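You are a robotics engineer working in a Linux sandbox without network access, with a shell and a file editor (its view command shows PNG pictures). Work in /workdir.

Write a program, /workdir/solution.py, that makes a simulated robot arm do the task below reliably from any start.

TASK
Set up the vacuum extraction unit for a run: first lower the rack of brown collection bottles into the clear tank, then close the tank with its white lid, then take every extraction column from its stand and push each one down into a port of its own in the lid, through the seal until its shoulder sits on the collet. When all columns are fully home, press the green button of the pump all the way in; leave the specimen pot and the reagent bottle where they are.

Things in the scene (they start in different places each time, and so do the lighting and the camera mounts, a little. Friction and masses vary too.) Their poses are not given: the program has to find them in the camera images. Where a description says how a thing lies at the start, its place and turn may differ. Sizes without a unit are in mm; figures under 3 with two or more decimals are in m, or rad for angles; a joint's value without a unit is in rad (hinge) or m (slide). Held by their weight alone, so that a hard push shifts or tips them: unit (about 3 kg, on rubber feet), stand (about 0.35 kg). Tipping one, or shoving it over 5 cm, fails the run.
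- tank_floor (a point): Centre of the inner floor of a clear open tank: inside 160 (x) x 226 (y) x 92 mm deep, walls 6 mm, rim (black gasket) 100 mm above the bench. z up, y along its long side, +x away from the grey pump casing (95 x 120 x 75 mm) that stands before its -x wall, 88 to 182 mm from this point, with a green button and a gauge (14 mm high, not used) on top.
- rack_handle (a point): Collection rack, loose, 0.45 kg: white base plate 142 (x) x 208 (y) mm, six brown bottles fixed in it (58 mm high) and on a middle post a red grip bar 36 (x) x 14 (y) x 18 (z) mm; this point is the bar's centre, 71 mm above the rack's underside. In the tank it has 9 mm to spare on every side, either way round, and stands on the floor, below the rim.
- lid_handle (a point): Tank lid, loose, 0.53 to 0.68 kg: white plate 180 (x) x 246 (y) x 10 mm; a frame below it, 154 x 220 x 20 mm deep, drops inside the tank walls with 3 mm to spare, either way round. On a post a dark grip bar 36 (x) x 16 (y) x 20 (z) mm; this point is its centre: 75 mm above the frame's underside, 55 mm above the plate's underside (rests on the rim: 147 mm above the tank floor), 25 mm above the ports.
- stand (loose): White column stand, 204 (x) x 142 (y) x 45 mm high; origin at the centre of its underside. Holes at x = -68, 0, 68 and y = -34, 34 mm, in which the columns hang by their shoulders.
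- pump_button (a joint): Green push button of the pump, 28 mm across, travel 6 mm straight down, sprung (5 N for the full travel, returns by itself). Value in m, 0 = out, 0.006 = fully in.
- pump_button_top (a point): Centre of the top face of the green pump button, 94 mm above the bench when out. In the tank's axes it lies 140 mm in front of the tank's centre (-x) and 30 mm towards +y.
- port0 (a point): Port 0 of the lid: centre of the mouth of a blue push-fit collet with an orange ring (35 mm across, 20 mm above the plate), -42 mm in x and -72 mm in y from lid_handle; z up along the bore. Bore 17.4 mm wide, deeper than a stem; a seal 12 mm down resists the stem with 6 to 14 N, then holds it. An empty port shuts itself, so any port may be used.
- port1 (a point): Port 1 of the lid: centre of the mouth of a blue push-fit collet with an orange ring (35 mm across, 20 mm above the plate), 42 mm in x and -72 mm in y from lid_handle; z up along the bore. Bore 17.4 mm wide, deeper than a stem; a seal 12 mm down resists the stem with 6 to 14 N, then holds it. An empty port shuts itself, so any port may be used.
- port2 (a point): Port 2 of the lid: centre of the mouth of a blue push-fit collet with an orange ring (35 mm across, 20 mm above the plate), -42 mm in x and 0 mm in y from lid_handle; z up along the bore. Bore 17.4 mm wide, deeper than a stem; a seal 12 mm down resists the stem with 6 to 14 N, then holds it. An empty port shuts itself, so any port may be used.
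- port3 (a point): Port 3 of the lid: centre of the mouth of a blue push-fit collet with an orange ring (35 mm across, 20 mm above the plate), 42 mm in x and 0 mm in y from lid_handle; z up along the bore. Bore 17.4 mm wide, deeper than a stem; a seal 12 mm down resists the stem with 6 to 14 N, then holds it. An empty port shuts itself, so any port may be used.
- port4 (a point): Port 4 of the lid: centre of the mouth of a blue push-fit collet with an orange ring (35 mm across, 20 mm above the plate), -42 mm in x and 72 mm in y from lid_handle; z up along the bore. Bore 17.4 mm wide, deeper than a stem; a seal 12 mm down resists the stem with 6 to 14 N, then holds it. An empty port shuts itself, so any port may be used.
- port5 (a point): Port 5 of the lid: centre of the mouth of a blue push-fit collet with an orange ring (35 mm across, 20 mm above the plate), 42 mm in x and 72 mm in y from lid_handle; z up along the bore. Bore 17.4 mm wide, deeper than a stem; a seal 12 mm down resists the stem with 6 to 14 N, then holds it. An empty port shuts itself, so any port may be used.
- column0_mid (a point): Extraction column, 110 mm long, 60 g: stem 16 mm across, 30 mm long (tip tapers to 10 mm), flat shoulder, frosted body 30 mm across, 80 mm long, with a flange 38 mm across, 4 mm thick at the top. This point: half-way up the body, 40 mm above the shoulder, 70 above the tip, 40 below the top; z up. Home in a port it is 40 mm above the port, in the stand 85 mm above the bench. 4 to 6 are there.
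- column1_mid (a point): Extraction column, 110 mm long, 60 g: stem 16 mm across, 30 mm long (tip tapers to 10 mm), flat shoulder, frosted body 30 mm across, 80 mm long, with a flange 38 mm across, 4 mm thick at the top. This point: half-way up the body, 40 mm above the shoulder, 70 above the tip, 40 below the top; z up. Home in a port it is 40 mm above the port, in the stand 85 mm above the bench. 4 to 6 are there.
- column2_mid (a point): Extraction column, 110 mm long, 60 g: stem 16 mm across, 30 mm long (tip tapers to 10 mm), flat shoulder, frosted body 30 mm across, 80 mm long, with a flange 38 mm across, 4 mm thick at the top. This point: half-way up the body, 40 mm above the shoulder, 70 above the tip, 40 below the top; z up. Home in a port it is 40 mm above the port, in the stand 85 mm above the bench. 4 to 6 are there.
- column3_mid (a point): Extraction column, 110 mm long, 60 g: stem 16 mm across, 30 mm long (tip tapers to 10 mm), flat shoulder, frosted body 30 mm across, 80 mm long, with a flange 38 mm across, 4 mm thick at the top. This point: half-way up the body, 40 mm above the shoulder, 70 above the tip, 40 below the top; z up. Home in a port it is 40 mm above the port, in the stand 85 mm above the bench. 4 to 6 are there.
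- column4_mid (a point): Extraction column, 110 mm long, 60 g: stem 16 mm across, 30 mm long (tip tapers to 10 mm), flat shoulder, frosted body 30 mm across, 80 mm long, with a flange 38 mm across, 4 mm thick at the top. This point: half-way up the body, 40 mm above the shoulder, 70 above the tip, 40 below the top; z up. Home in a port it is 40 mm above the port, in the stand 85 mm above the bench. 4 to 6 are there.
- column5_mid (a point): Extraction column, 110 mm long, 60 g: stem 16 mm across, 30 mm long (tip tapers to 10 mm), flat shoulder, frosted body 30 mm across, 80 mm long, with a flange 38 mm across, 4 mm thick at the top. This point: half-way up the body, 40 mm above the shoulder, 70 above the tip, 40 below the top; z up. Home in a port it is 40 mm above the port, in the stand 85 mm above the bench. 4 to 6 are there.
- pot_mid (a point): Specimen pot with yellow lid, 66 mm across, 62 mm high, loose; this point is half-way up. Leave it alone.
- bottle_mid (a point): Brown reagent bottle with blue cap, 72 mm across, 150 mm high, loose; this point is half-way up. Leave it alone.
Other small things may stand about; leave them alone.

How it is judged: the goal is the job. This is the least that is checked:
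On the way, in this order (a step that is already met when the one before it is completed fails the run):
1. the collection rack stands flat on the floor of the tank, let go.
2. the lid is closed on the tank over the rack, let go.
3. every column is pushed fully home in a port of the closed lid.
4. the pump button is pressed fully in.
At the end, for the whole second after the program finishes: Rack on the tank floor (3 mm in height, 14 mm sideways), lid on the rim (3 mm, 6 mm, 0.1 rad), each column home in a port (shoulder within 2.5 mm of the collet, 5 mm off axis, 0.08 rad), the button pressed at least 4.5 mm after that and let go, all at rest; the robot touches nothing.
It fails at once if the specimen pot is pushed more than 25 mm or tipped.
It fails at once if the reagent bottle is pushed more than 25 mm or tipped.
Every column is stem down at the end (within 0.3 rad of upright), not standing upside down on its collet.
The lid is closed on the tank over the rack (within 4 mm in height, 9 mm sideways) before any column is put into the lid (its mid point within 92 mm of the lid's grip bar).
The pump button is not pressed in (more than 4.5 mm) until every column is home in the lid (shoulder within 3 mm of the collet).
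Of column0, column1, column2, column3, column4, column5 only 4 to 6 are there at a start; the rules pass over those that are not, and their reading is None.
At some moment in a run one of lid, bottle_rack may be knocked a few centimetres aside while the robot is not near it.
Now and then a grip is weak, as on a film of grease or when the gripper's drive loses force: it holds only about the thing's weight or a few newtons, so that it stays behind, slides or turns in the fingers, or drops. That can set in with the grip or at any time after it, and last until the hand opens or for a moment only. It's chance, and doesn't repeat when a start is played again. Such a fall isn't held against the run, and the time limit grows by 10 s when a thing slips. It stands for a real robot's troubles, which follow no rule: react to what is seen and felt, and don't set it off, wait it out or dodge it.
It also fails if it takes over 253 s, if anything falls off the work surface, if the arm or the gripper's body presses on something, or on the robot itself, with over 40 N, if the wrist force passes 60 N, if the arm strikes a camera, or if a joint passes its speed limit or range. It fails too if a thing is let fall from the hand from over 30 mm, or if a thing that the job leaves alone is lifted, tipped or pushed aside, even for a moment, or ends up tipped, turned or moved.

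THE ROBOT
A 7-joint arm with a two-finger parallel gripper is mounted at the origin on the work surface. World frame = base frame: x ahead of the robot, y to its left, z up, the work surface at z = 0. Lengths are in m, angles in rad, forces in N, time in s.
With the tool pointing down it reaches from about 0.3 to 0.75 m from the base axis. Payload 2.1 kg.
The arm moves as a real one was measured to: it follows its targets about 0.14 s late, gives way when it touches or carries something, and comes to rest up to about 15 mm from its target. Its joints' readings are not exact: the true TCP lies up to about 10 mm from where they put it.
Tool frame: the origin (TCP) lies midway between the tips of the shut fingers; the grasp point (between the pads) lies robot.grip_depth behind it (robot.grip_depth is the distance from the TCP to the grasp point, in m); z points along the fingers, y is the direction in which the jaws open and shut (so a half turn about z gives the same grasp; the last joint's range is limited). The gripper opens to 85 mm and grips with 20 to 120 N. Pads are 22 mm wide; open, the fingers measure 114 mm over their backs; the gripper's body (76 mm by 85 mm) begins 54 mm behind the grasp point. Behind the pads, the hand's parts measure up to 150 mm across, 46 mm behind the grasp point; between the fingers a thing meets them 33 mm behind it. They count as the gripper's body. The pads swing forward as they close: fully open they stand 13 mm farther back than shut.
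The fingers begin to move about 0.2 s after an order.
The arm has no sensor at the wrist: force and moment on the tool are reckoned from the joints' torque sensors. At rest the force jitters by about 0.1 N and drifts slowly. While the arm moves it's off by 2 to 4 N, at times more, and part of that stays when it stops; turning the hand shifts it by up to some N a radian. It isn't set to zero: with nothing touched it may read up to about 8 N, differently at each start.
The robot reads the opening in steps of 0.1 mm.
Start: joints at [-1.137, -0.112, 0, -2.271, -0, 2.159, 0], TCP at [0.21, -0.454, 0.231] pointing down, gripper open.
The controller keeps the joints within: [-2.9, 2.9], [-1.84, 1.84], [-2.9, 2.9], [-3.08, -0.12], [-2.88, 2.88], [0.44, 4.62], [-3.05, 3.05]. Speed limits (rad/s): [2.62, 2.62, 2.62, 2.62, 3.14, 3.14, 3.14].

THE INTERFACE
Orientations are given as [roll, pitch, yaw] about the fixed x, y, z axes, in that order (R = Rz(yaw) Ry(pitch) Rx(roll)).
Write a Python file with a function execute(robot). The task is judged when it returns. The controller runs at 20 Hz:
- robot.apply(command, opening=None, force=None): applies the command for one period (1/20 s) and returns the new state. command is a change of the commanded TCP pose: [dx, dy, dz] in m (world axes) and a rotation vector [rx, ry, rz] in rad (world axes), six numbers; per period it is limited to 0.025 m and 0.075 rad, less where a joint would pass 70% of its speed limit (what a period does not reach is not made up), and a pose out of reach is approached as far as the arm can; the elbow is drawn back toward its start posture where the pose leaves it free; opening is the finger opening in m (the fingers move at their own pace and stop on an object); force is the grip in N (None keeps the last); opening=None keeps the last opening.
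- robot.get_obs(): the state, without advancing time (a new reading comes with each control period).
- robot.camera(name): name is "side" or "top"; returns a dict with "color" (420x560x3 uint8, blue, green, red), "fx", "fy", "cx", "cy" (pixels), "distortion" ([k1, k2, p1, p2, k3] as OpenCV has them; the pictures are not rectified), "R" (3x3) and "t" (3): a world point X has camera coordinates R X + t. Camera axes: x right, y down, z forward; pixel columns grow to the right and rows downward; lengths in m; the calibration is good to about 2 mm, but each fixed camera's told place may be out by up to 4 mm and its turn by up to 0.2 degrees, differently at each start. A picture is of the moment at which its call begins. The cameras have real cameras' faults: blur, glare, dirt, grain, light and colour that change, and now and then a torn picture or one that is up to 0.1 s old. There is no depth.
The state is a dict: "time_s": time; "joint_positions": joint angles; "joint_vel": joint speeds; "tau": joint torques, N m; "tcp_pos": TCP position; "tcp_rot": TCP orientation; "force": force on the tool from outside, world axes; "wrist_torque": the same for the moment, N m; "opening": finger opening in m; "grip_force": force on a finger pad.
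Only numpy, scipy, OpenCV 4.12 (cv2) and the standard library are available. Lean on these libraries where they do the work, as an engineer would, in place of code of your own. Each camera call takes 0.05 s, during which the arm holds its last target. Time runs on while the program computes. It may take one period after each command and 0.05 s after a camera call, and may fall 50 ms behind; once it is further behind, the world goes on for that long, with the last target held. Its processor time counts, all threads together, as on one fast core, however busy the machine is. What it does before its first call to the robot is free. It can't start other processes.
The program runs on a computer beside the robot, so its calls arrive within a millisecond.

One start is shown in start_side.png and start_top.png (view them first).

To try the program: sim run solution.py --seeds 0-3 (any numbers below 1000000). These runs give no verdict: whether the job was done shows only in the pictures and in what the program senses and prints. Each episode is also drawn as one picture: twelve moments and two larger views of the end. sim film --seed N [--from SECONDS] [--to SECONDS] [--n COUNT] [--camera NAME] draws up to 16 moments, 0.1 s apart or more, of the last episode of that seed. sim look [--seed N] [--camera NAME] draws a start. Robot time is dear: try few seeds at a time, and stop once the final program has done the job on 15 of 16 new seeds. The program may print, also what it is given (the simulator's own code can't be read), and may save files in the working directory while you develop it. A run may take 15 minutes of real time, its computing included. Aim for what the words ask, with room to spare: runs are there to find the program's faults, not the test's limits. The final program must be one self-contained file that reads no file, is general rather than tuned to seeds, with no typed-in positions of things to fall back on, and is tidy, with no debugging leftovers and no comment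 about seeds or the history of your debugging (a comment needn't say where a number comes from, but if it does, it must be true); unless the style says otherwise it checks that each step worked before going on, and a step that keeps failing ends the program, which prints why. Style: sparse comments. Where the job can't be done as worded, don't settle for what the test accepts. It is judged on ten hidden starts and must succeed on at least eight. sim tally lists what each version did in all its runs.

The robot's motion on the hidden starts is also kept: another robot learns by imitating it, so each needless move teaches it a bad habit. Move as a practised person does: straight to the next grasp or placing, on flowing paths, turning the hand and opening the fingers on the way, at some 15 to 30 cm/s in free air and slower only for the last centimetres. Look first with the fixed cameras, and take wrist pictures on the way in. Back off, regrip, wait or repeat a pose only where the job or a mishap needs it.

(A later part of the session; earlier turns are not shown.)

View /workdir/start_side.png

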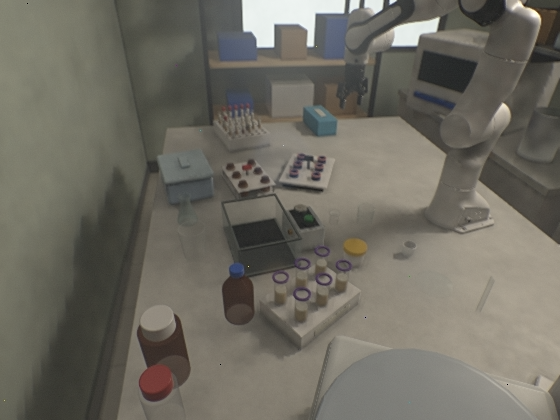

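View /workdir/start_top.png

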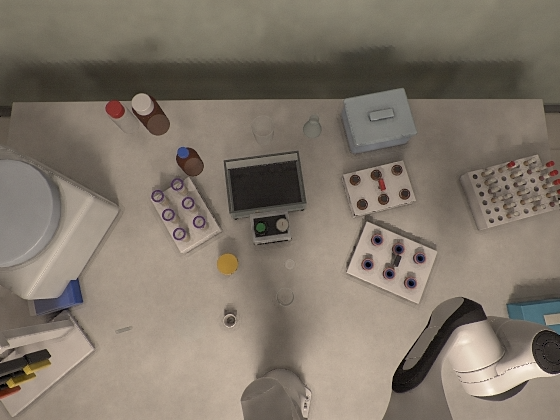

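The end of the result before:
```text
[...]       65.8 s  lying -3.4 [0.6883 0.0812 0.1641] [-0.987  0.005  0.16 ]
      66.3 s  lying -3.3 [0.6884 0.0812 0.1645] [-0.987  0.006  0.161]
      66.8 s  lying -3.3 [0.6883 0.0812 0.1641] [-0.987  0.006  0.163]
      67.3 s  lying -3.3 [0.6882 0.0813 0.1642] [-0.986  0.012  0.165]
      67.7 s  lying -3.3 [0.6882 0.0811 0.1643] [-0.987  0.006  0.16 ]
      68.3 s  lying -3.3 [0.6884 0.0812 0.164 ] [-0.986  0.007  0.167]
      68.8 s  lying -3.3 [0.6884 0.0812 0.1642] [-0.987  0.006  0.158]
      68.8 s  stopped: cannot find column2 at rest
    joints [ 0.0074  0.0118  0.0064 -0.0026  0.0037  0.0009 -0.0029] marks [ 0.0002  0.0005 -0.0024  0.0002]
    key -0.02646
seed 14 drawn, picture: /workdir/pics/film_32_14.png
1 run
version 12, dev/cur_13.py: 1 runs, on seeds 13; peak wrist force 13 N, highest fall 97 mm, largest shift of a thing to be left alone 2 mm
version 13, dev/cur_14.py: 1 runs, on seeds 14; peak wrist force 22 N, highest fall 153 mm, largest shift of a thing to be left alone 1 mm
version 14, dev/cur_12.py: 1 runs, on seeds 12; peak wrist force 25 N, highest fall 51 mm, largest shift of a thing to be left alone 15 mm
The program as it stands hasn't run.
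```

```bash
cd /workdir && wc solution.py && sed -n 1,620p solution.py
```

```bash
cd /workdir && sed -n 621,1000p solution.py
```

```bash
cd /workdir && sed -n 1001,1300p solution.py; sim tally; ls pics | tail
```

```text
 1321  7385 61034 solution.py
"""Set up the vacuum extraction unit: rack into the tank, lid on, columns into the ports, pump button.

One Kalman filter estimates the cameras' mounting errors, the joints' offsets and the things' poses together,
from pictures of the things and of the wrist. The arm is steered in the frame this filter calibrates.
"""
import collections
import itertools

import cv2
import numpy as np
from scipy import linalg, ndimage, optimize
from scipy.spatial.transform import Rotation

cv2.setNumThreads(1)

TICK = .05
UP = np.array([0, 0, 1.])

# Origins: rack and lid at the centre of the underside, tank on the bench, column at the centre of its flange.
GRID = np.array([[x, y, 0] for y in (-.072, 0, .072) for x in (-.042, .042)])
BOTTLES, PORTS = GRID + .058 * UP, GRID + .05 * UP
BUTTON = np.array([-.14, .03, .094])
RIM = np.array([[x * .083, y * .1163, .095] for x, y in ((-1, -1), (1, -1), (1, 1), (-1, 1))])
HANDLE = {'rack': .071, 'lid': .075}
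SEAT = {'rack': .008, 'lid': .08}
WEIGHT = {'rack': 4.4, 'lid': 5.9, 'column': .6}
WIDTH = {'rack': .014, 'lid': .016, 'column': .038}
MIDDLE, SHOULDER, TIP = -.042 * UP, -.078 * UP, -.108 * UP
IN_STAND, STEM, BODY = .123, .03, .03
FEATURES = {'rack': ('bottle', BOTTLES), 'lid': ('port', PORTS), 'tank': ('button', BUTTON[None]),
            'column': ('flange', np.zeros((1, 3)))}
CIRCLE = np.array([[np.cos(a), np.sin(a), 0] for a in np.linspace(0, 2 * np.pi, 24, endpoint=False)])
PURPLE_RING = .017 * CIRCLE[::2]
TAN_FILLING = np.array([[x, 0, z] for x in np.linspace(-.0105, .0105, 4) for z in np.linspace(-.08, -.044, 6)])
UNIT_BOXES = [((0, 0, 0), (.09, .123, .11)), ((-.135, 0, 0), (.048, .06, .09))]
HAND = np.vstack([[(x * u, y * v, z) for u in (-1, 0, 1) for v in (-1, 1)
                   for x, y, z in ((.011, .038, .003), (.011, .038, .03), (.018, .055, .045), (.018, .068, .065), (.018, .068, .1))],
                  *[.043 * CIRCLE + z * UP for z in (.075, .11, .15)]])

# Sprites: colour mix, least match score, and stacked cylinders (bottom, top, radius in mm, BGR).
ZOOM = 3
MIXED = np.array([[.33, .33, .33], [0, -1.5, 1.5], [1.5, -1.5, 0]], np.float32)
PURPLE = np.array([[.6, -1., .4], [.06, .06, .06]], np.float32)
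GREEN = np.array([[-.5, 1., -.5]], np.float32)
SPRITES = {
    'port': (MIXED, .7, [(-21, -7, 16, (.3, .2, .19)), (-7, -3, 17.3, (.6, .58, .78)),
                         (-3, -1, 12.3, (.52, .36, .37)), (-1, -1, 7.3, (.16, .1, .1))]),
    'bottle': (MIXED, .82, [(-17.5, -14.5, 16.8, (.22, .28, .37)), (-14.5, -10.5, 15, (.22, .28, .37)),
                            (-10.5, -2.5, 10, (.17, .24, .36)), (-2.5, -2.5, 9, (.31, .31, .31))]),
    'flange': (PURPLE, .68, [(-1.3, 1.3, 19.2, (.6, .3, .45)), (0, 0, 11.5, (1, 1, 1))]),
    'button': (GREEN, .85, [(-4, 0, 14, (.4, .7, .3))]),
}

# The part of the bench that is searched: corner, cell size, cells.
CORNER, STEP, SHAPE = np.array([.12, -.66]), .003, (250, 440)

# Arm: modified DH rows (a, d, twist in quarter turns), and its springs and friction as fitted to logged motion.
DH = [(0, .333, 0), (0, 0, -1), (0, .316, 1), (.0825, 0, 1), (-.0825, .384, -1), (0, 0, 1), (.088, 0, 1)]
FLANGE, TOOL = .107, .2804
JOINT_SPRING = np.array([28., 14, 50, 35, 42, 17, 12])
FLANGE_SPRING = np.repeat([400., 21], 3)
FRICTION = np.array([.5, .86, .55, .8, 1.35, .39, .48])
SAG = 1.7
CAP, CAP_RADIUS, CAP_SLANT = np.array([-.0024, -.0007, .0785]), .0336, .186
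COLLAR_TOP, COLLAR_RADIUS = .095, .037
SMOOTH = np.hanning(12)[1:-1] / np.hanning(12).sum()
LAG = .43
FAST, TURN = .27, 1.
PUSH, TRIES = 19., 6


class Failure(Exception):
    """Ends the program."""


class Mishap(Exception):
    """The step is tried again."""


def rot(v):
    return cv2.Rodrigues(np.asarray(v, float))[0]


def pose(p, R=np.eye(3)):
    T = np.eye(4)
    T[:3, :3], T[:3, 3] = R, p
    return T


def level(p, yaw):
    return pose(p, rot(yaw * UP))


def unpack(v):
    return pose(v[:3], rot(v[3:]))


def gap(A, B=np.eye(4)):
    return np.r_[A[:3, 3] - B[:3, 3], Rotation.from_matrix(A[:3, :3] @ B[:3, :3].T).as_rotvec()]


def moved(T, d):
    return pose(T[:3, 3] + d[:3], rot(d[3:]) @ T[:3, :3])


def at_height(T, z):
    return pose([*T[:2, 3], z], T[:3, :3])


def place(T, X):
    return X @ T[:3, :3].T + T[:3, 3]


def yaw_of(T):
    return np.arctan2(T[1, 0], T[0, 0])


def unit(v):
    return v / np.linalg.norm(v, axis=-1, keepdims=True)


def vertex(y, i):
    return i + np.clip((y[i - 1] - y[i + 1]) / (2 * (y[i - 1] - 2 * y[i] + y[i + 1]) - 1e-12), -1, 1)


def frames(q):
    T, out = np.eye(4), []
    for (a, d, twist), c, s in zip(DH, np.cos(q), np.sin(q)):
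        flat = 1 - abs(twist)
        T = T @ np.array([[c, -s, 0, a], [s * flat, c * flat, -twist, -twist * d],
                          [s * twist, c * twist, flat, flat * d], [0, 0, 0, 1]])
        out.append(T)
    return np.array(out)


def hand_of(F):
    """The TCP's pose, turned so that z is up when the tool points down."""
    return F[-1] @ pose(TOOL * UP, np.diag([1., -1, -1]))


def jacobian(F, length):
    p = F[-1, :3, 3] + length * F[-1, :3, 2]
    return np.vstack([np.cross(F[:, :3, 2], p - F[:, :3, 3]).T, F[:, :3, 2].T])


def kind_of(name):
    return name.rstrip('0123456789')


class View:
    def __init__(self, name, shots, obs):
        shot = shots[0]
        self.name, self.obs = name, obs
        self.R0, self.t0 = shot['R'], shot['t']
        self.K = np.array([[shot['fx'], 0, shot['cx']], [0, shot['fy'], shot['cy']], [0, 0, 1]])
        self.dist = np.asarray(shot['distortion'], float)
        image = shot['color']
        if len(shots) == 3:
            a, b, c = (s['color'] for s in shots)
            image = np.maximum(np.minimum(a, b), np.minimum(np.maximum(a, b), c))
        white = np.median(image[140:340:8, 150:420:8], (0, 1)).clip(1)
        self.image = cv2.transform(image.astype(np.float32), np.diag(1 / white))
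        self.correct(np.zeros(6))

    def mount(self, error):
        R = rot(error[3:]) @ self.R0
        return R, R @ (self.R0.T @ self.t0 - error[:3])

    def correct(self, error):
        self.R, self.t = self.mount(error)
        self.eye = -self.R.T @ self.t

    def project(self, X, error=None):
        R, t = (self.R, self.t) if error is None else self.mount(error)
        c = np.atleast_2d(X) @ R.T + t
        x, y = c[:, 0] / c[:, 2], c[:, 1] / c[:, 2]
        k1, k2, p1, p2, k3 = self.dist
        r = x * x + y * y
        f = 1 + r * (k1 + r * (k2 + r * k3))
        u = x * f + 2 * p1 * x * y + p2 * (r + 2 * x * x)
        v = y * f + 2 * p2 * x * y + p1 * (r + 2 * y * y)
        return np.stack([u * self.K[0, 0] + self.K[0, 2], v * self.K[1, 1] + self.K[1, 2]], 1)

    def on_plane(self, uv, z):
        ray = np.append(cv2.undistortPoints(np.float64([[uv]]), self.K, self.dist).ravel(), 1) @ self.R
        return self.eye + ray * (z - self.eye[2]) / ray[2]

    def plan(self, image, z, corner=CORNER, shape=SHAPE):
        """The image redrawn on the plane at height z; rows run along x, columns along y."""
        H = np.c_[self.R[:, 1] * STEP, self.R[:, 0] * STEP, self.R @ [*corner, z] + self.t]
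        maps = cv2.initUndistortRectifyMap(self.K, self.dist, np.linalg.inv(H), np.eye(3), shape[::-1], cv2.CV_32FC1)
        return cv2.remap(image, *maps, cv2.INTER_LINEAR)

    def window(self, X, size):
        u, v = np.round(self.project(X)[0].clip(40, [520, 380])).astype(int)
        return np.s_[max(v - size, 0):v + size, max(u - size, 0):u + size]

    def sample(self, image, poses, X):
        """Sum of the image over the points X, for each of a stack of poses."""
        uv = self.project((poses[:, :3, :3] @ X.T + poses[:, :3, 3:]).transpose(0, 2, 1).reshape(-1, 3))
        return cv2.remap(image, uv.reshape(len(poses), -1, 2).astype(np.float32), None, cv2.INTER_LINEAR).sum(1)

    def blank(self, image, X):
        cv2.fillConvexPoly(image, cv2.convexHull(np.round(self.project(X) * 8).astype(np.int32)), 0, cv2.LINE_8, 3)

    def sprite(self, kind, X, R):
        mix, _, layers = SPRITES[kind]
        uv = self.project(np.vstack([X, X + 1e-3 * R.T]))
        J = (uv[1:] - uv[0]) * ZOOM
        hulls = [np.vstack([CIRCLE * r + z0 * UP, CIRCLE * r + z1 * UP]) @ J for z0, z1, r, _ in layers]
        low = np.floor(np.vstack(hulls).min(0)) - 2 * ZOOM
        size = (np.ceil(np.vstack(hulls).max(0)) + 2 * ZOOM - low + 1).astype(int)
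        art = np.full((size[1], size[0], 3), 200, np.uint8)
        for hull, layer in zip(hulls, layers):
            outline = cv2.convexHull(np.round((hull - low) * 16).astype(np.int32))
            cv2.fillConvexPoly(art, outline, [200 * c for c in layer[3]], cv2.LINE_AA, 4)
        art = cv2.GaussianBlur(art.astype(np.float32) / 200, (0, 0), .7 * ZOOM)
        return cv2.transform(art, mix), uv[0], low

    def match(self, kind, X, reach, R=np.eye(3)):
        """Pixel and score of the best match within reach (pixels) of where X should appear."""
        art, uv, low = self.sprite(kind, X, R)
        n = int(np.ceil(reach * ZOOM)) + 1
        M = np.c_[np.eye(2) / ZOOM, uv + (low - n) / ZOOM]
        patch = cv2.warpAffine(self.image, M, (art.shape[1] + 2 * n, art.shape[0] + 2 * n),
                               flags=cv2.INTER_LINEAR | cv2.WARP_INVERSE_MAP, borderMode=cv2.BORDER_REPLICATE)
        score = cv2.matchTemplate(cv2.transform(patch, SPRITES[kind][0]), art, cv2.TM_CCOEFF_NORMED)
        _, best, _, (j, i) = cv2.minMaxLoc(score)
        if not (0 < i < 2 * n and 0 < j < 2 * n):
            return uv, 0.
        return uv + (np.array([vertex(score[i], j), vertex(score[:, j], i)]) - n) / ZOOM, best

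    def scores(self, kind, X, size):
        """Match score at every pixel around X."""
        art, _, low = self.sprite(kind, X, np.eye(3))
        first, box = (-low % ZOOM).astype(int), self.window(X, size)
        art = np.ascontiguousarray(art[first[1]::ZOOM, first[0]::ZOOM])
        score = cv2.matchTemplate(cv2.transform(self.image[box], SPRITES[kind][0]), art, cv2.TM_CCOEFF_NORMED)
        shift = [box[1].start, box[0].start] - (low + first) / ZOOM
        return cv2.warpAffine(score, np.c_[np.eye(2), shift], self.image.shape[1::-1])

    def evidence(self, name, X, size):
        """Per pixel, 0 to 1: a bottle of the rack or a port of the lid, and not the other of the two."""
        kinds = ('bottle', 'port') if name == 'rack' else ('port', 'bottle')
        own, other = (cv2.dilate(self.scores(kind, X, size), np.ones((3, 3), np.uint8)) for kind in kinds)
        weight = np.where(own > cv2.dilate(other, np.ones((3, 3), np.uint8)) - .02, 1, .4).astype(np.float32)
        return cv2.GaussianBlur(np.clip((own - .5) / .35, 0, 1) * weight, (0, 0), .6)

    def chroma(self, X, size):
        """Blue and red over green around X, measured from the local greys; and the brightness."""
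        box = self.window(X, size)
        b, g, r = cv2.split(cv2.GaussianBlur(self.image[box], (0, 0), .7))
        light = (b + g + r) / 3
        A, chroma = np.dstack([np.ones_like(light), light, *np.indices(light.shape) / size]), np.dstack([b - g, r - g])
        a, c = A[::size // 14, ::size // 14].reshape(-1, 4), chroma[::size // 14, ::size // 14].reshape(-1, 2)
        weight = np.ones((len(a), 1))
        for _ in range(5):
            grey = np.linalg.lstsq(a * weight, c * weight, rcond=None)[0]
            weight = 1 / np.sqrt(1 + ((a @ grey - c) ** 2).sum(1, keepdims=True) / .02 ** 2)
        out = np.zeros((3, *self.image.shape[:2]), np.float32)
        out[:, box[0], box[1]] = *np.moveaxis((chroma - A @ grey) / (light + .3)[..., None], 2, 0), light
        return out

    def tints(self, X, size, others):
        """Evidence around X for (+) and against (-) a column's purple and tan; 0 where other columns are."""
        blue, red, _ = self.chroma(X, size)
        purple = np.clip(np.minimum(blue, 1.6 * red) / .1, 0, 1) - .45
        tan = np.clip(np.minimum(-blue, 2 * red) / .1, 0, 1) - .45
        for T in others:
            self.blank(purple, place(T, .021 * CIRCLE))
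            self.blank(tan, place(T, np.vstack([.0135 * CIRCLE + z * UP for z in (-.077, -.042)])))
        return purple, tan

    def profiles(self, uv, normal, steps):
        points = (uv[:, None] + normal[:, None] * steps[:, None]).astype(np.float32)
        return cv2.remap(self.image, points, None, cv2.INTER_LINEAR, borderMode=cv2.BORDER_REPLICATE).mean(2)

    def edges(self, uv, normal, reach):
        """Offsets along the normals of the strongest dark-to-light edges, and their contrast."""
        steps = np.arange(-reach - 1, reach + 1.01, .5)
        light = self.profiles(uv, normal, steps)
        rise = light[:, 2:] - light[:, :-2]
        contrast = rise / (light[:, 2:] + light[:, :-2] + .3)
        offsets = []
        for row, k in zip(rise, contrast[:, 1:-1].argmax(1) + 1):
            k += row[k:min(k + 3, len(row) - 1)].argmax()
            offsets.append(steps[1] + .5 * vertex(row, k))
        return np.array(offsets), contrast.max(1)


def peaks(response, size, floor):
    top = (response == cv2.dilate(response, np.ones((size, size), np.uint8))) & (response > floor)
    return np.argwhere(top)


def stack(p, angles):
    """Poses from rows of positions and of roll, pitch, yaw."""
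    T = np.tile(np.eye(4), (len(p), 1, 1))
    T[:, :3, :3], T[:, :3, 3] = Rotation.from_euler('xyz', angles).as_matrix(), p
    return T


def best_of(score, bounds):
    found = optimize.differential_evolution(lambda x: -score(x.T), bounds, popsize=30, maxiter=60, tol=1e-3, seed=0,
                                            polish=False, vectorized=True, updating='deferred')
    return -found.fun, found.x


def spread(plan, points, yaw):
    """At each cell of the plan, the sum of the plan over the points turned by yaw."""
    rows, columns = plan.shape
    padded = cv2.copyMakeBorder(plan, 32, 32, 32, 32, cv2.BORDER_CONSTANT, value=0)
    shifts = np.round((points @ rot(yaw * UP).T)[:, :2] / STEP).astype(int) + 32
    return sum(padded[i:i + rows, j:j + columns] for i, j in shifts)


def find_grid(view, name, z, near=None):
    """Score and level pose of the rack or lid with its underside at height z."""
    corner, shape, size = (CORNER, SHAPE, 280) if near is None else (near - 60 * STEP, (120, 120), 85)
    centre = np.append(corner + STEP * np.array(shape) / 2, z + FEATURES[name][1][0, 2])
    plan = view.plan(view.evidence(name, centre, size), centre[2], corner, shape)
    best = 0, level(centre, 0)
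    for yaw in np.arange(-np.pi / 2, np.pi / 2, .04):
        _, score, _, (j, i) = cv2.minMaxLoc(spread(plan, GRID, yaw))
        if score > best[0]:
            best = score, level([*corner + STEP * np.array([i, j]), z], yaw)
    return best


def find_tumbled(views, name, near):
    """Score and pose of the rack or lid wherever it has come to rest around `near`, level or not."""
    top, marks = views[0], FEATURES[name][1] - .008 * UP
    grip = np.array([[x, 0, HANDLE[name]] for x in (-.012, 0, .012)])
    maps = []
    for view in views:
        blue, red, light = view.chroma(near, 150)
        dark = np.clip((cv2.morphologyEx(light, cv2.MORPH_CLOSE, np.ones((17, 17))) - light) / .3, 0, 1)
        if name == 'lid':
            mark, bar = np.maximum(blue, red + np.minimum(blue, 0)) / .1, 1 - (abs(blue) + abs(red)) / .15
        else:
            mark, bar = np.minimum(red, .3 - red) / .08 - blue.clip(0) / .05, red / .2 - .8
        maps.append([cv2.GaussianBlur(dark * m.clip(0, 1), (0, 0), 1.8) for m in (mark, bar)])
    plan = cv2.GaussianBlur(top.plan(maps[0][0], .08), (0, 0), 18)
    cells = np.dstack(np.indices(SHAPE)) * STEP + CORNER
    plan[np.linalg.norm(cells - near[:2], axis=2) > .2] = 0
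    centre = np.append(cells[np.unravel_index(plan.argmax(), SHAPE)], .08)
    ray = (centre - top.eye) / (centre - top.eye)[2]

    def poses(x):
        return stack(centre + ray * (x[:, 2:3] - centre[2]) + x[:, :3] * [1, 1, 0], x[:, 3:]) @ pose(-marks.mean(0))

    def score(x):
        T = poses(x)
        return sum(w * v.sample(m[0], T, marks) + .7 * v.sample(m[1], T, grip) for v, m, w in zip(views, maps, (1.4, .4)))
    value, x = max((best_of(score, [(-.045, .045), (-.045, .045), (.035, .18), (-.9, .9), (-.9, .9), (yaw - .3, yaw + .3)])
                    for yaw in np.arange(-2.5, 3) * np.pi / 6), key=lambda found: found[0])
    return value, poses(x[None])[0]


def find_lying(views, before, others, ports):
    """Score and pose of a fallen column; colours that were there in the earlier views do not count."""
    top, centre = views[0], np.append(CORNER + STEP * np.array(SHAPE) / 2, 0)
    maps = []
    for view, old in zip(views, before):
        purple, tan = view.tints(centre, 220, others)
        for now, then in zip((purple, tan), old.tints(centre, 220, [])):
            now[(cv2.dilate(then, np.ones((3, 3), np.uint8)) > 0) & (now > 0)] = 0
        for p in ports:
            view.blank(purple, p + np.vstack([.019 * CIRCLE, .019 * CIRCLE - .02 * UP]))
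        maps.append((purple, tan))
    purple, tan = (top.plan(m + .45, .03) for m in maps[0])
    bar = np.array([[.042, y, 0] for y in np.linspace(-.015, .015, 5)])
    patch = np.array([[x, y, 0] for x in (-.028, -.016, -.004) for y in (-.007, .007)])
    purple = cv2.dilate(purple, np.ones((3, 3), np.uint8))
    yaws = np.arange(-np.pi, np.pi, .15)
    fits = [cv2.minMaxLoc(spread(purple, bar, yaw) * spread(tan, patch, yaw)) for yaw in yaws]
    k = np.argmax([fit[1] for fit in fits])
    middle = np.append(CORNER + STEP * np.array(fits[k][3][::-1]), .03)
    ray = (middle - top.eye) / (middle - top.eye)[2]
    filling = np.vstack([.008 * CIRCLE[::4] + z * UP for z in (-.073, -.063, -.053, -.043)])

    def poses(x):
        p = middle + ray * (x[:, 2:3] - middle[2]) + x[:, :3] * [1, 1, 0]
        return stack(p, np.c_[0 * x[:, 3], np.pi / 2 - x[:, 3], yaws[k] + x[:, 4]]) @ pose(-MIDDLE)

    def score(x):
        T = poses(x)
        return sum(v.sample(m[0], T, PURPLE_RING) + .6 * v.sample(m[1], T, filling) for v, m in zip(views, maps)) - 8 * x[:, 2]
    value, x = best_of(score, [(-.015, .015), (-.015, .015), (.015, .17), (-.8, .8), (-.5, .5)])
    return value, poses(x[None])[0]


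def find_flanges(view, z):
    purple = view.plan(cv2.transform(view.image, PURPLE[:1]), z)
    ring = np.exp(-((np.hypot(*np.mgrid[-9:10, -9:10]) * STEP - .0165) / .0035) ** 2).astype(np.float32)
    score = cv2.matchTemplate(purple, ring, cv2.TM_CCOEFF_NORMED)
    hits = [view.match('flange', np.append(p, z), 2) for p in (peaks(score, 11, .45) + 9) * STEP + CORNER]
    return [view.on_plane(uv, z) for uv, s in sorted(hits, key=lambda h: -h[1]) if s > .58]


def find_tank(view):
    plan = view.plan(view.image, BUTTON[2])
    green = cv2.GaussianBlur(plan[..., 1] - np.maximum(plan[..., 0], plan[..., 2]), (0, 0), 2.5)
    dark = cv2.morphologyEx(np.log(view.image.mean(2) + .08), cv2.MORPH_BLACKHAT, np.ones((5, 5), np.uint8))
    dark = cv2.GaussianBlur(dark, (0, 0), 1)
    rim = np.vstack([np.linspace(a, b, 20) for a, b in zip(RIM, np.roll(RIM, 1, 0))]) - BUTTON
    yaws = np.arange(-np.pi / 2, np.pi / 2, .01)
    rims = np.vstack([rim @ rot(a * UP).T for a in yaws])
    best = .1, None
    for p in peaks(green, 15, max(.5 * green.max(), .02))[:8] * STEP + CORNER:
        uv, score = view.match('button', np.append(p, BUTTON[2]), 3)
        if score > .7:
            button = view.on_plane(uv, BUTTON[2])
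            fit = ndimage.map_coordinates(dark, view.project(rims + button).T[::-1], order=1).reshape(len(yaws), -1).mean(1)
            if fit.max() > best[0]:
                yaw = yaws[fit.argmax()]
                best = fit.max(), np.r_[button - rot(yaw * UP) @ BUTTON, yaw * UP]
    return best[1]


def find_bystanders(view):
    """The reagent bottle and the specimen pot, by their caps, as upright cylinders (x, y, radius, top)."""
    b, g, r = cv2.split(view.image)
    found = []
    for colour, size, shapes in ((b - np.maximum(g, r), 3, [(.037, .12), (.02, .15)]), (np.minimum(g, r) - b, 6, [(.034, .062)])):
        plan = view.plan(colour / (view.image.mean(2) + .3), shapes[-1][1])
        blob = cv2.GaussianBlur(plan, (0, 0), size) - cv2.GaussianBlur(plan, (0, 0), 3 * size)
        found += [(*p, *shape) for p in peaks(blob, 21, .65 * blob.max()) * STEP + CORNER for shape in shapes]
    return found


class Scene:
    """Extended Kalman filter. A held thing's pose is kept in the hand's frame, the others in the world's."""

    def __init__(self):
        self.x, self.P, self.part = np.zeros(0), np.zeros((0, 0)), {}
        self.held = None
        for camera in ('top', 'side'):
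            self.set(camera, np.zeros(6), np.repeat([.0025, .003], 3))
        self.set('joints', np.zeros(7), [.006, .007, .005, .006, .004, .004, .004])
        self.set('marks', np.zeros(4), [.001, .0007, .0012, .001])

    def __getitem__(self, name):
        return self.x[self.part[name]]

    def set(self, name, value, sigma):
        if name not in self.part:
            self.part[name] = np.arange(len(value)) + len(self.x)
            self.x, self.P = np.pad(self.x, (0, len(value))), np.pad(self.P, (0, len(value)))
        i = self.part[name]
        self.x[i], self.P[i], self.P[:, i] = value, 0, 0
        self.loosen(name, sigma)

    def loosen(self, name, sigma):
        self.P[self.part[name], self.part[name]] += np.square(sigma)

    def shake(self, names, sigma):
        """The named things may have slid together."""
        for axis in (0, 1):
            i = [self.part[n][axis] for n in names]
            self.P[np.ix_(i, i)] += sigma ** 2

    def frames(self, obs):
        return frames(obs['joint_positions'] + self['joints'])

    def hand(self, obs):
        return hand_of(self.frames(obs))

    def pose(self, name, obs=None):
        T = unpack(self[name])
        return self.hand(obs) @ T if name == self.held else T

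    def parts(self, name):
        return [name, 'joints'] if name == self.held else [name]

    def linearise(self, model, names):
        value = model()
        H = np.zeros((len(value), len(self.x)))
        for i in np.concatenate([self.part[n] for n in names]):
            self.x[i] += 1e-5
            H[:, i] = (model() - value) / 1e-5
            self.x[i] -= 1e-5
        return value, H

    def update(self, miss, names, sigma):
        """Drive miss() toward zero; outliers are weighted down. Returns the remaining misses in sigmas."""
        r, H = self.linearise(miss, names)
        sigma = np.broadcast_to(sigma, r.shape)
        HP = H @ self.P
        S = HP @ H.T
        variance = sigma ** 2 * (1 + (r ** 2 / (np.diag(S) + sigma ** 2) / 6) ** 2)
        for _ in range(4):
            gain = linalg.solve(S + np.diag(variance), HP, assume_a='pos').T
            left = (r - H @ gain @ r) / sigma
            variance = sigma ** 2 * (1 + (left / 2.2) ** 4)
        self.x -= gain @ r
        self.P -= gain @ HP
        self.P = (self.P + self.P.T) / 2
        return left

    def rewrite(self, name, model, sigma):
        value, H = self.linearise(model, [name, 'joints'])
        A = np.eye(len(self.x))
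        A[self.part[name]] = H
        self.x[self.part[name]], self.P = value, A @ self.P @ A.T
        self.loosen(name, sigma)

    def attach(self, name, obs, grip):
        # The jaws centre the thing and square it; along the pads its grip point stays where it was.
        def in_hand():
            T = np.linalg.inv(self.hand(obs)) @ unpack(self[name])
            tilt = np.array([0, np.arctan2(T[0, 2], T[2, 2]), 0])
            return np.r_[place(T, grip) * [1, 0, 1] - rot(tilt) @ grip, tilt]
        self.rewrite(name, in_hand, [.0004, .0003, .0007, .003, .006, .003])
        self.held = name

    def detach(self, obs):
        name = self.held
        self.rewrite(name, lambda: gap(self.pose(name, obs)), [.0004, .0004, .0004, .003, .003, .003])
        self.held = None

    def pixel_noise(self, view, base):
        speed = np.linalg.norm(jacobian(frames(view.obs['joint_positions']), TOOL)[:3] @ view.obs['joint_vel'])
        return base + 6 * speed

    def see(self, view, name, reach=2.5, covered=(), lenience=0.):
        """Update from the thing's sprites; True if they agree with its pose."""
        view.correct(self[view.name])
        T = self.pose(name, view.obs)
        kind, marks = FEATURES[kind_of(name)]
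        marks = np.delete(marks, list(covered), 0)
        if not len(marks):
            return False
        seen, scores = map(np.array, zip(*[view.match(kind, X, reach, T[:3, :3]) for X in place(T, marks)]))
        good = scores > SPRITES[kind][1] - lenience
        if good.sum() < min(3, len(marks)):
            return False

        def miss():
            return (view.project(place(self.pose(name, view.obs), marks), self[view.name]) - seen)[good].ravel()
        left = self.update(miss, self.parts(name) + [view.name], self.pixel_noise(view, .3) if name == self.held else .3)
        return (abs(left.reshape(-1, 2)).max(1) < 3).sum() >= min(3, len(marks))

    def slid(self, view, others):
        """The held thing's pose in the hand if the picture clearly shows it slid or turned there, else None."""
        name, hand = self.held, self.hand(view.obs)
        now, grip = unpack(self[name]), HANDLE.get(name, 0) * UP
        x, z, pitch = (a.ravel() for a in np.meshgrid(place(now, grip)[0] + np.arange(-2, 3) * .002,
                                                      np.arange(-.006, .034, .0015), np.arange(-.36, .361, .015)))
        poses = np.concatenate([[now], stack(np.c_[x, 0 * x, z], np.outer(pitch, [0, 1, 0])) @ pose(-grip)])
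        world = hand @ poses
        if name in HANDLE:
            marks = FEATURES[name][1]
            score = 3 * view.sample(view.evidence(name, place(world[0], marks[0] * UP), 60), world, marks) - 5
        else:
            finger = place(hand, np.array([[u, v, w] for u in (-.011, .011) for v in (.018, .031) for w in (0, .07)]))
            score = 0
            for tint, X, weight in zip(view.tints(place(world[0], MIDDLE), 42, others), (PURPLE_RING, TAN_FILLING), (.7, 1)):
                view.blank(tint, finger)
                score += weight * view.sample(tint, world, X)
        score[1:] -= .5 * ((x - x.mean()) / .004) ** 2
        if score.max() < max(2.5, score[0] + 3):
            return None
        chance = np.exp((score[1:] - score.max()) / .35)
        x, z, pitch = np.array([x, z, pitch]) @ chance / chance.sum()
        return unpack([x, 0, z, 0, pitch, 0]) @ pose(-grip)

    def see_rim(self, view):
        view.correct(self[view.name])
        steps = np.arange(-4, 4.01, .5)
        points, normals, seen = [], [], []
        for a, b in zip(RIM, np.roll(RIM, 1, 0)):
            for stretch in np.linspace(a, b, 46)[3:-3].reshape(4, 10, 3):
                uv = view.project(place(self.pose('tank'), stretch))
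                normal = unit((uv[-1] - uv[0])[::-1] * [1, -1])
                light = view.profiles(uv, np.tile(normal, (len(uv), 1)), steps).mean(0)
                k = 4 + light[4:-4].argmin()
                sides = light[[k - 4, k + 4]] - light[k]
                if sides.min() > max(.06, .4 * sides.max()):
                    points.append(stretch.mean(0))
                    normals.append(normal)
                    seen.append(uv.mean(0) + normal * (steps[0] + .5 * vertex(light, k)))
        if points:
            self.update(lambda: ((view.project(place(self.pose('tank'), np.array(points)), self[view.name]) - seen) * normals).sum(1),
                        ['tank', view.name], .35)

    def see_wrist(self, view):
        view.correct(self[view.name])
        (self.see_cap if view.name == 'top' else self.see_collar)(view)

    def see_cap(self, view):
        """The dark, slightly slanted disc on top of the wrist."""
        def cap():
            F = self.frames(view.obs)
            axes = F[5, :3, :3][:, [0, 2, 1]] * [1, -1, 1]
            return pose(F[6, :3, 3] + axes @ (CAP + self['marks'][:3]), axes @ rot([0, CAP_SLANT, 0]))
        centre = view.project(cap()[:3, 3])[0]
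        uv = view.project(place(cap(), CAP_RADIUS * CIRCLE))
        normal = unit(uv - centre)
        A = np.c_[normal, np.ones(len(uv))]
        shift = np.zeros(2)
        for reach in (10, 3):
            offset, contrast = view.edges(uv + shift, normal, reach)
            weight = contrast.clip(0, .1) * 10
            for scale in (4, 2, 1, .6, .6):
                fit = np.linalg.lstsq(A * weight[:, None], offset * weight, rcond=None)[0]
                miss = A @ fit - offset
                weight = contrast.clip(0, .1) * 10 / (1 + (miss / scale) ** 2)
            shift += fit[:2]
        if ((abs(miss) < .7) & (contrast > .05)).sum() >= 17 and abs(fit[2]) < 1.2:
            self.update(lambda: view.project(cap()[:3, 3], self[view.name])[0] - centre - shift,
                        ['joints', 'marks', view.name], self.pixel_noise(view, .25) * 1.7)

    def see_collar(self, view):
        """The gripper's black collar: its two sides and its upper edge against the white wrist."""
        T = self.frames(view.obs)[-1]
        side = unit(np.cross(UP, (view.eye - T[:3, 3]) @ T[:3, :3]))
        front = np.cross(side, UP)
        depths = np.linspace(.122, .152, 7)[:, None] * UP
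        arc = np.array([.044 * (np.cos(a) * front + np.sin(a) * side) for a in np.linspace(-.6, .6, 7)])
```

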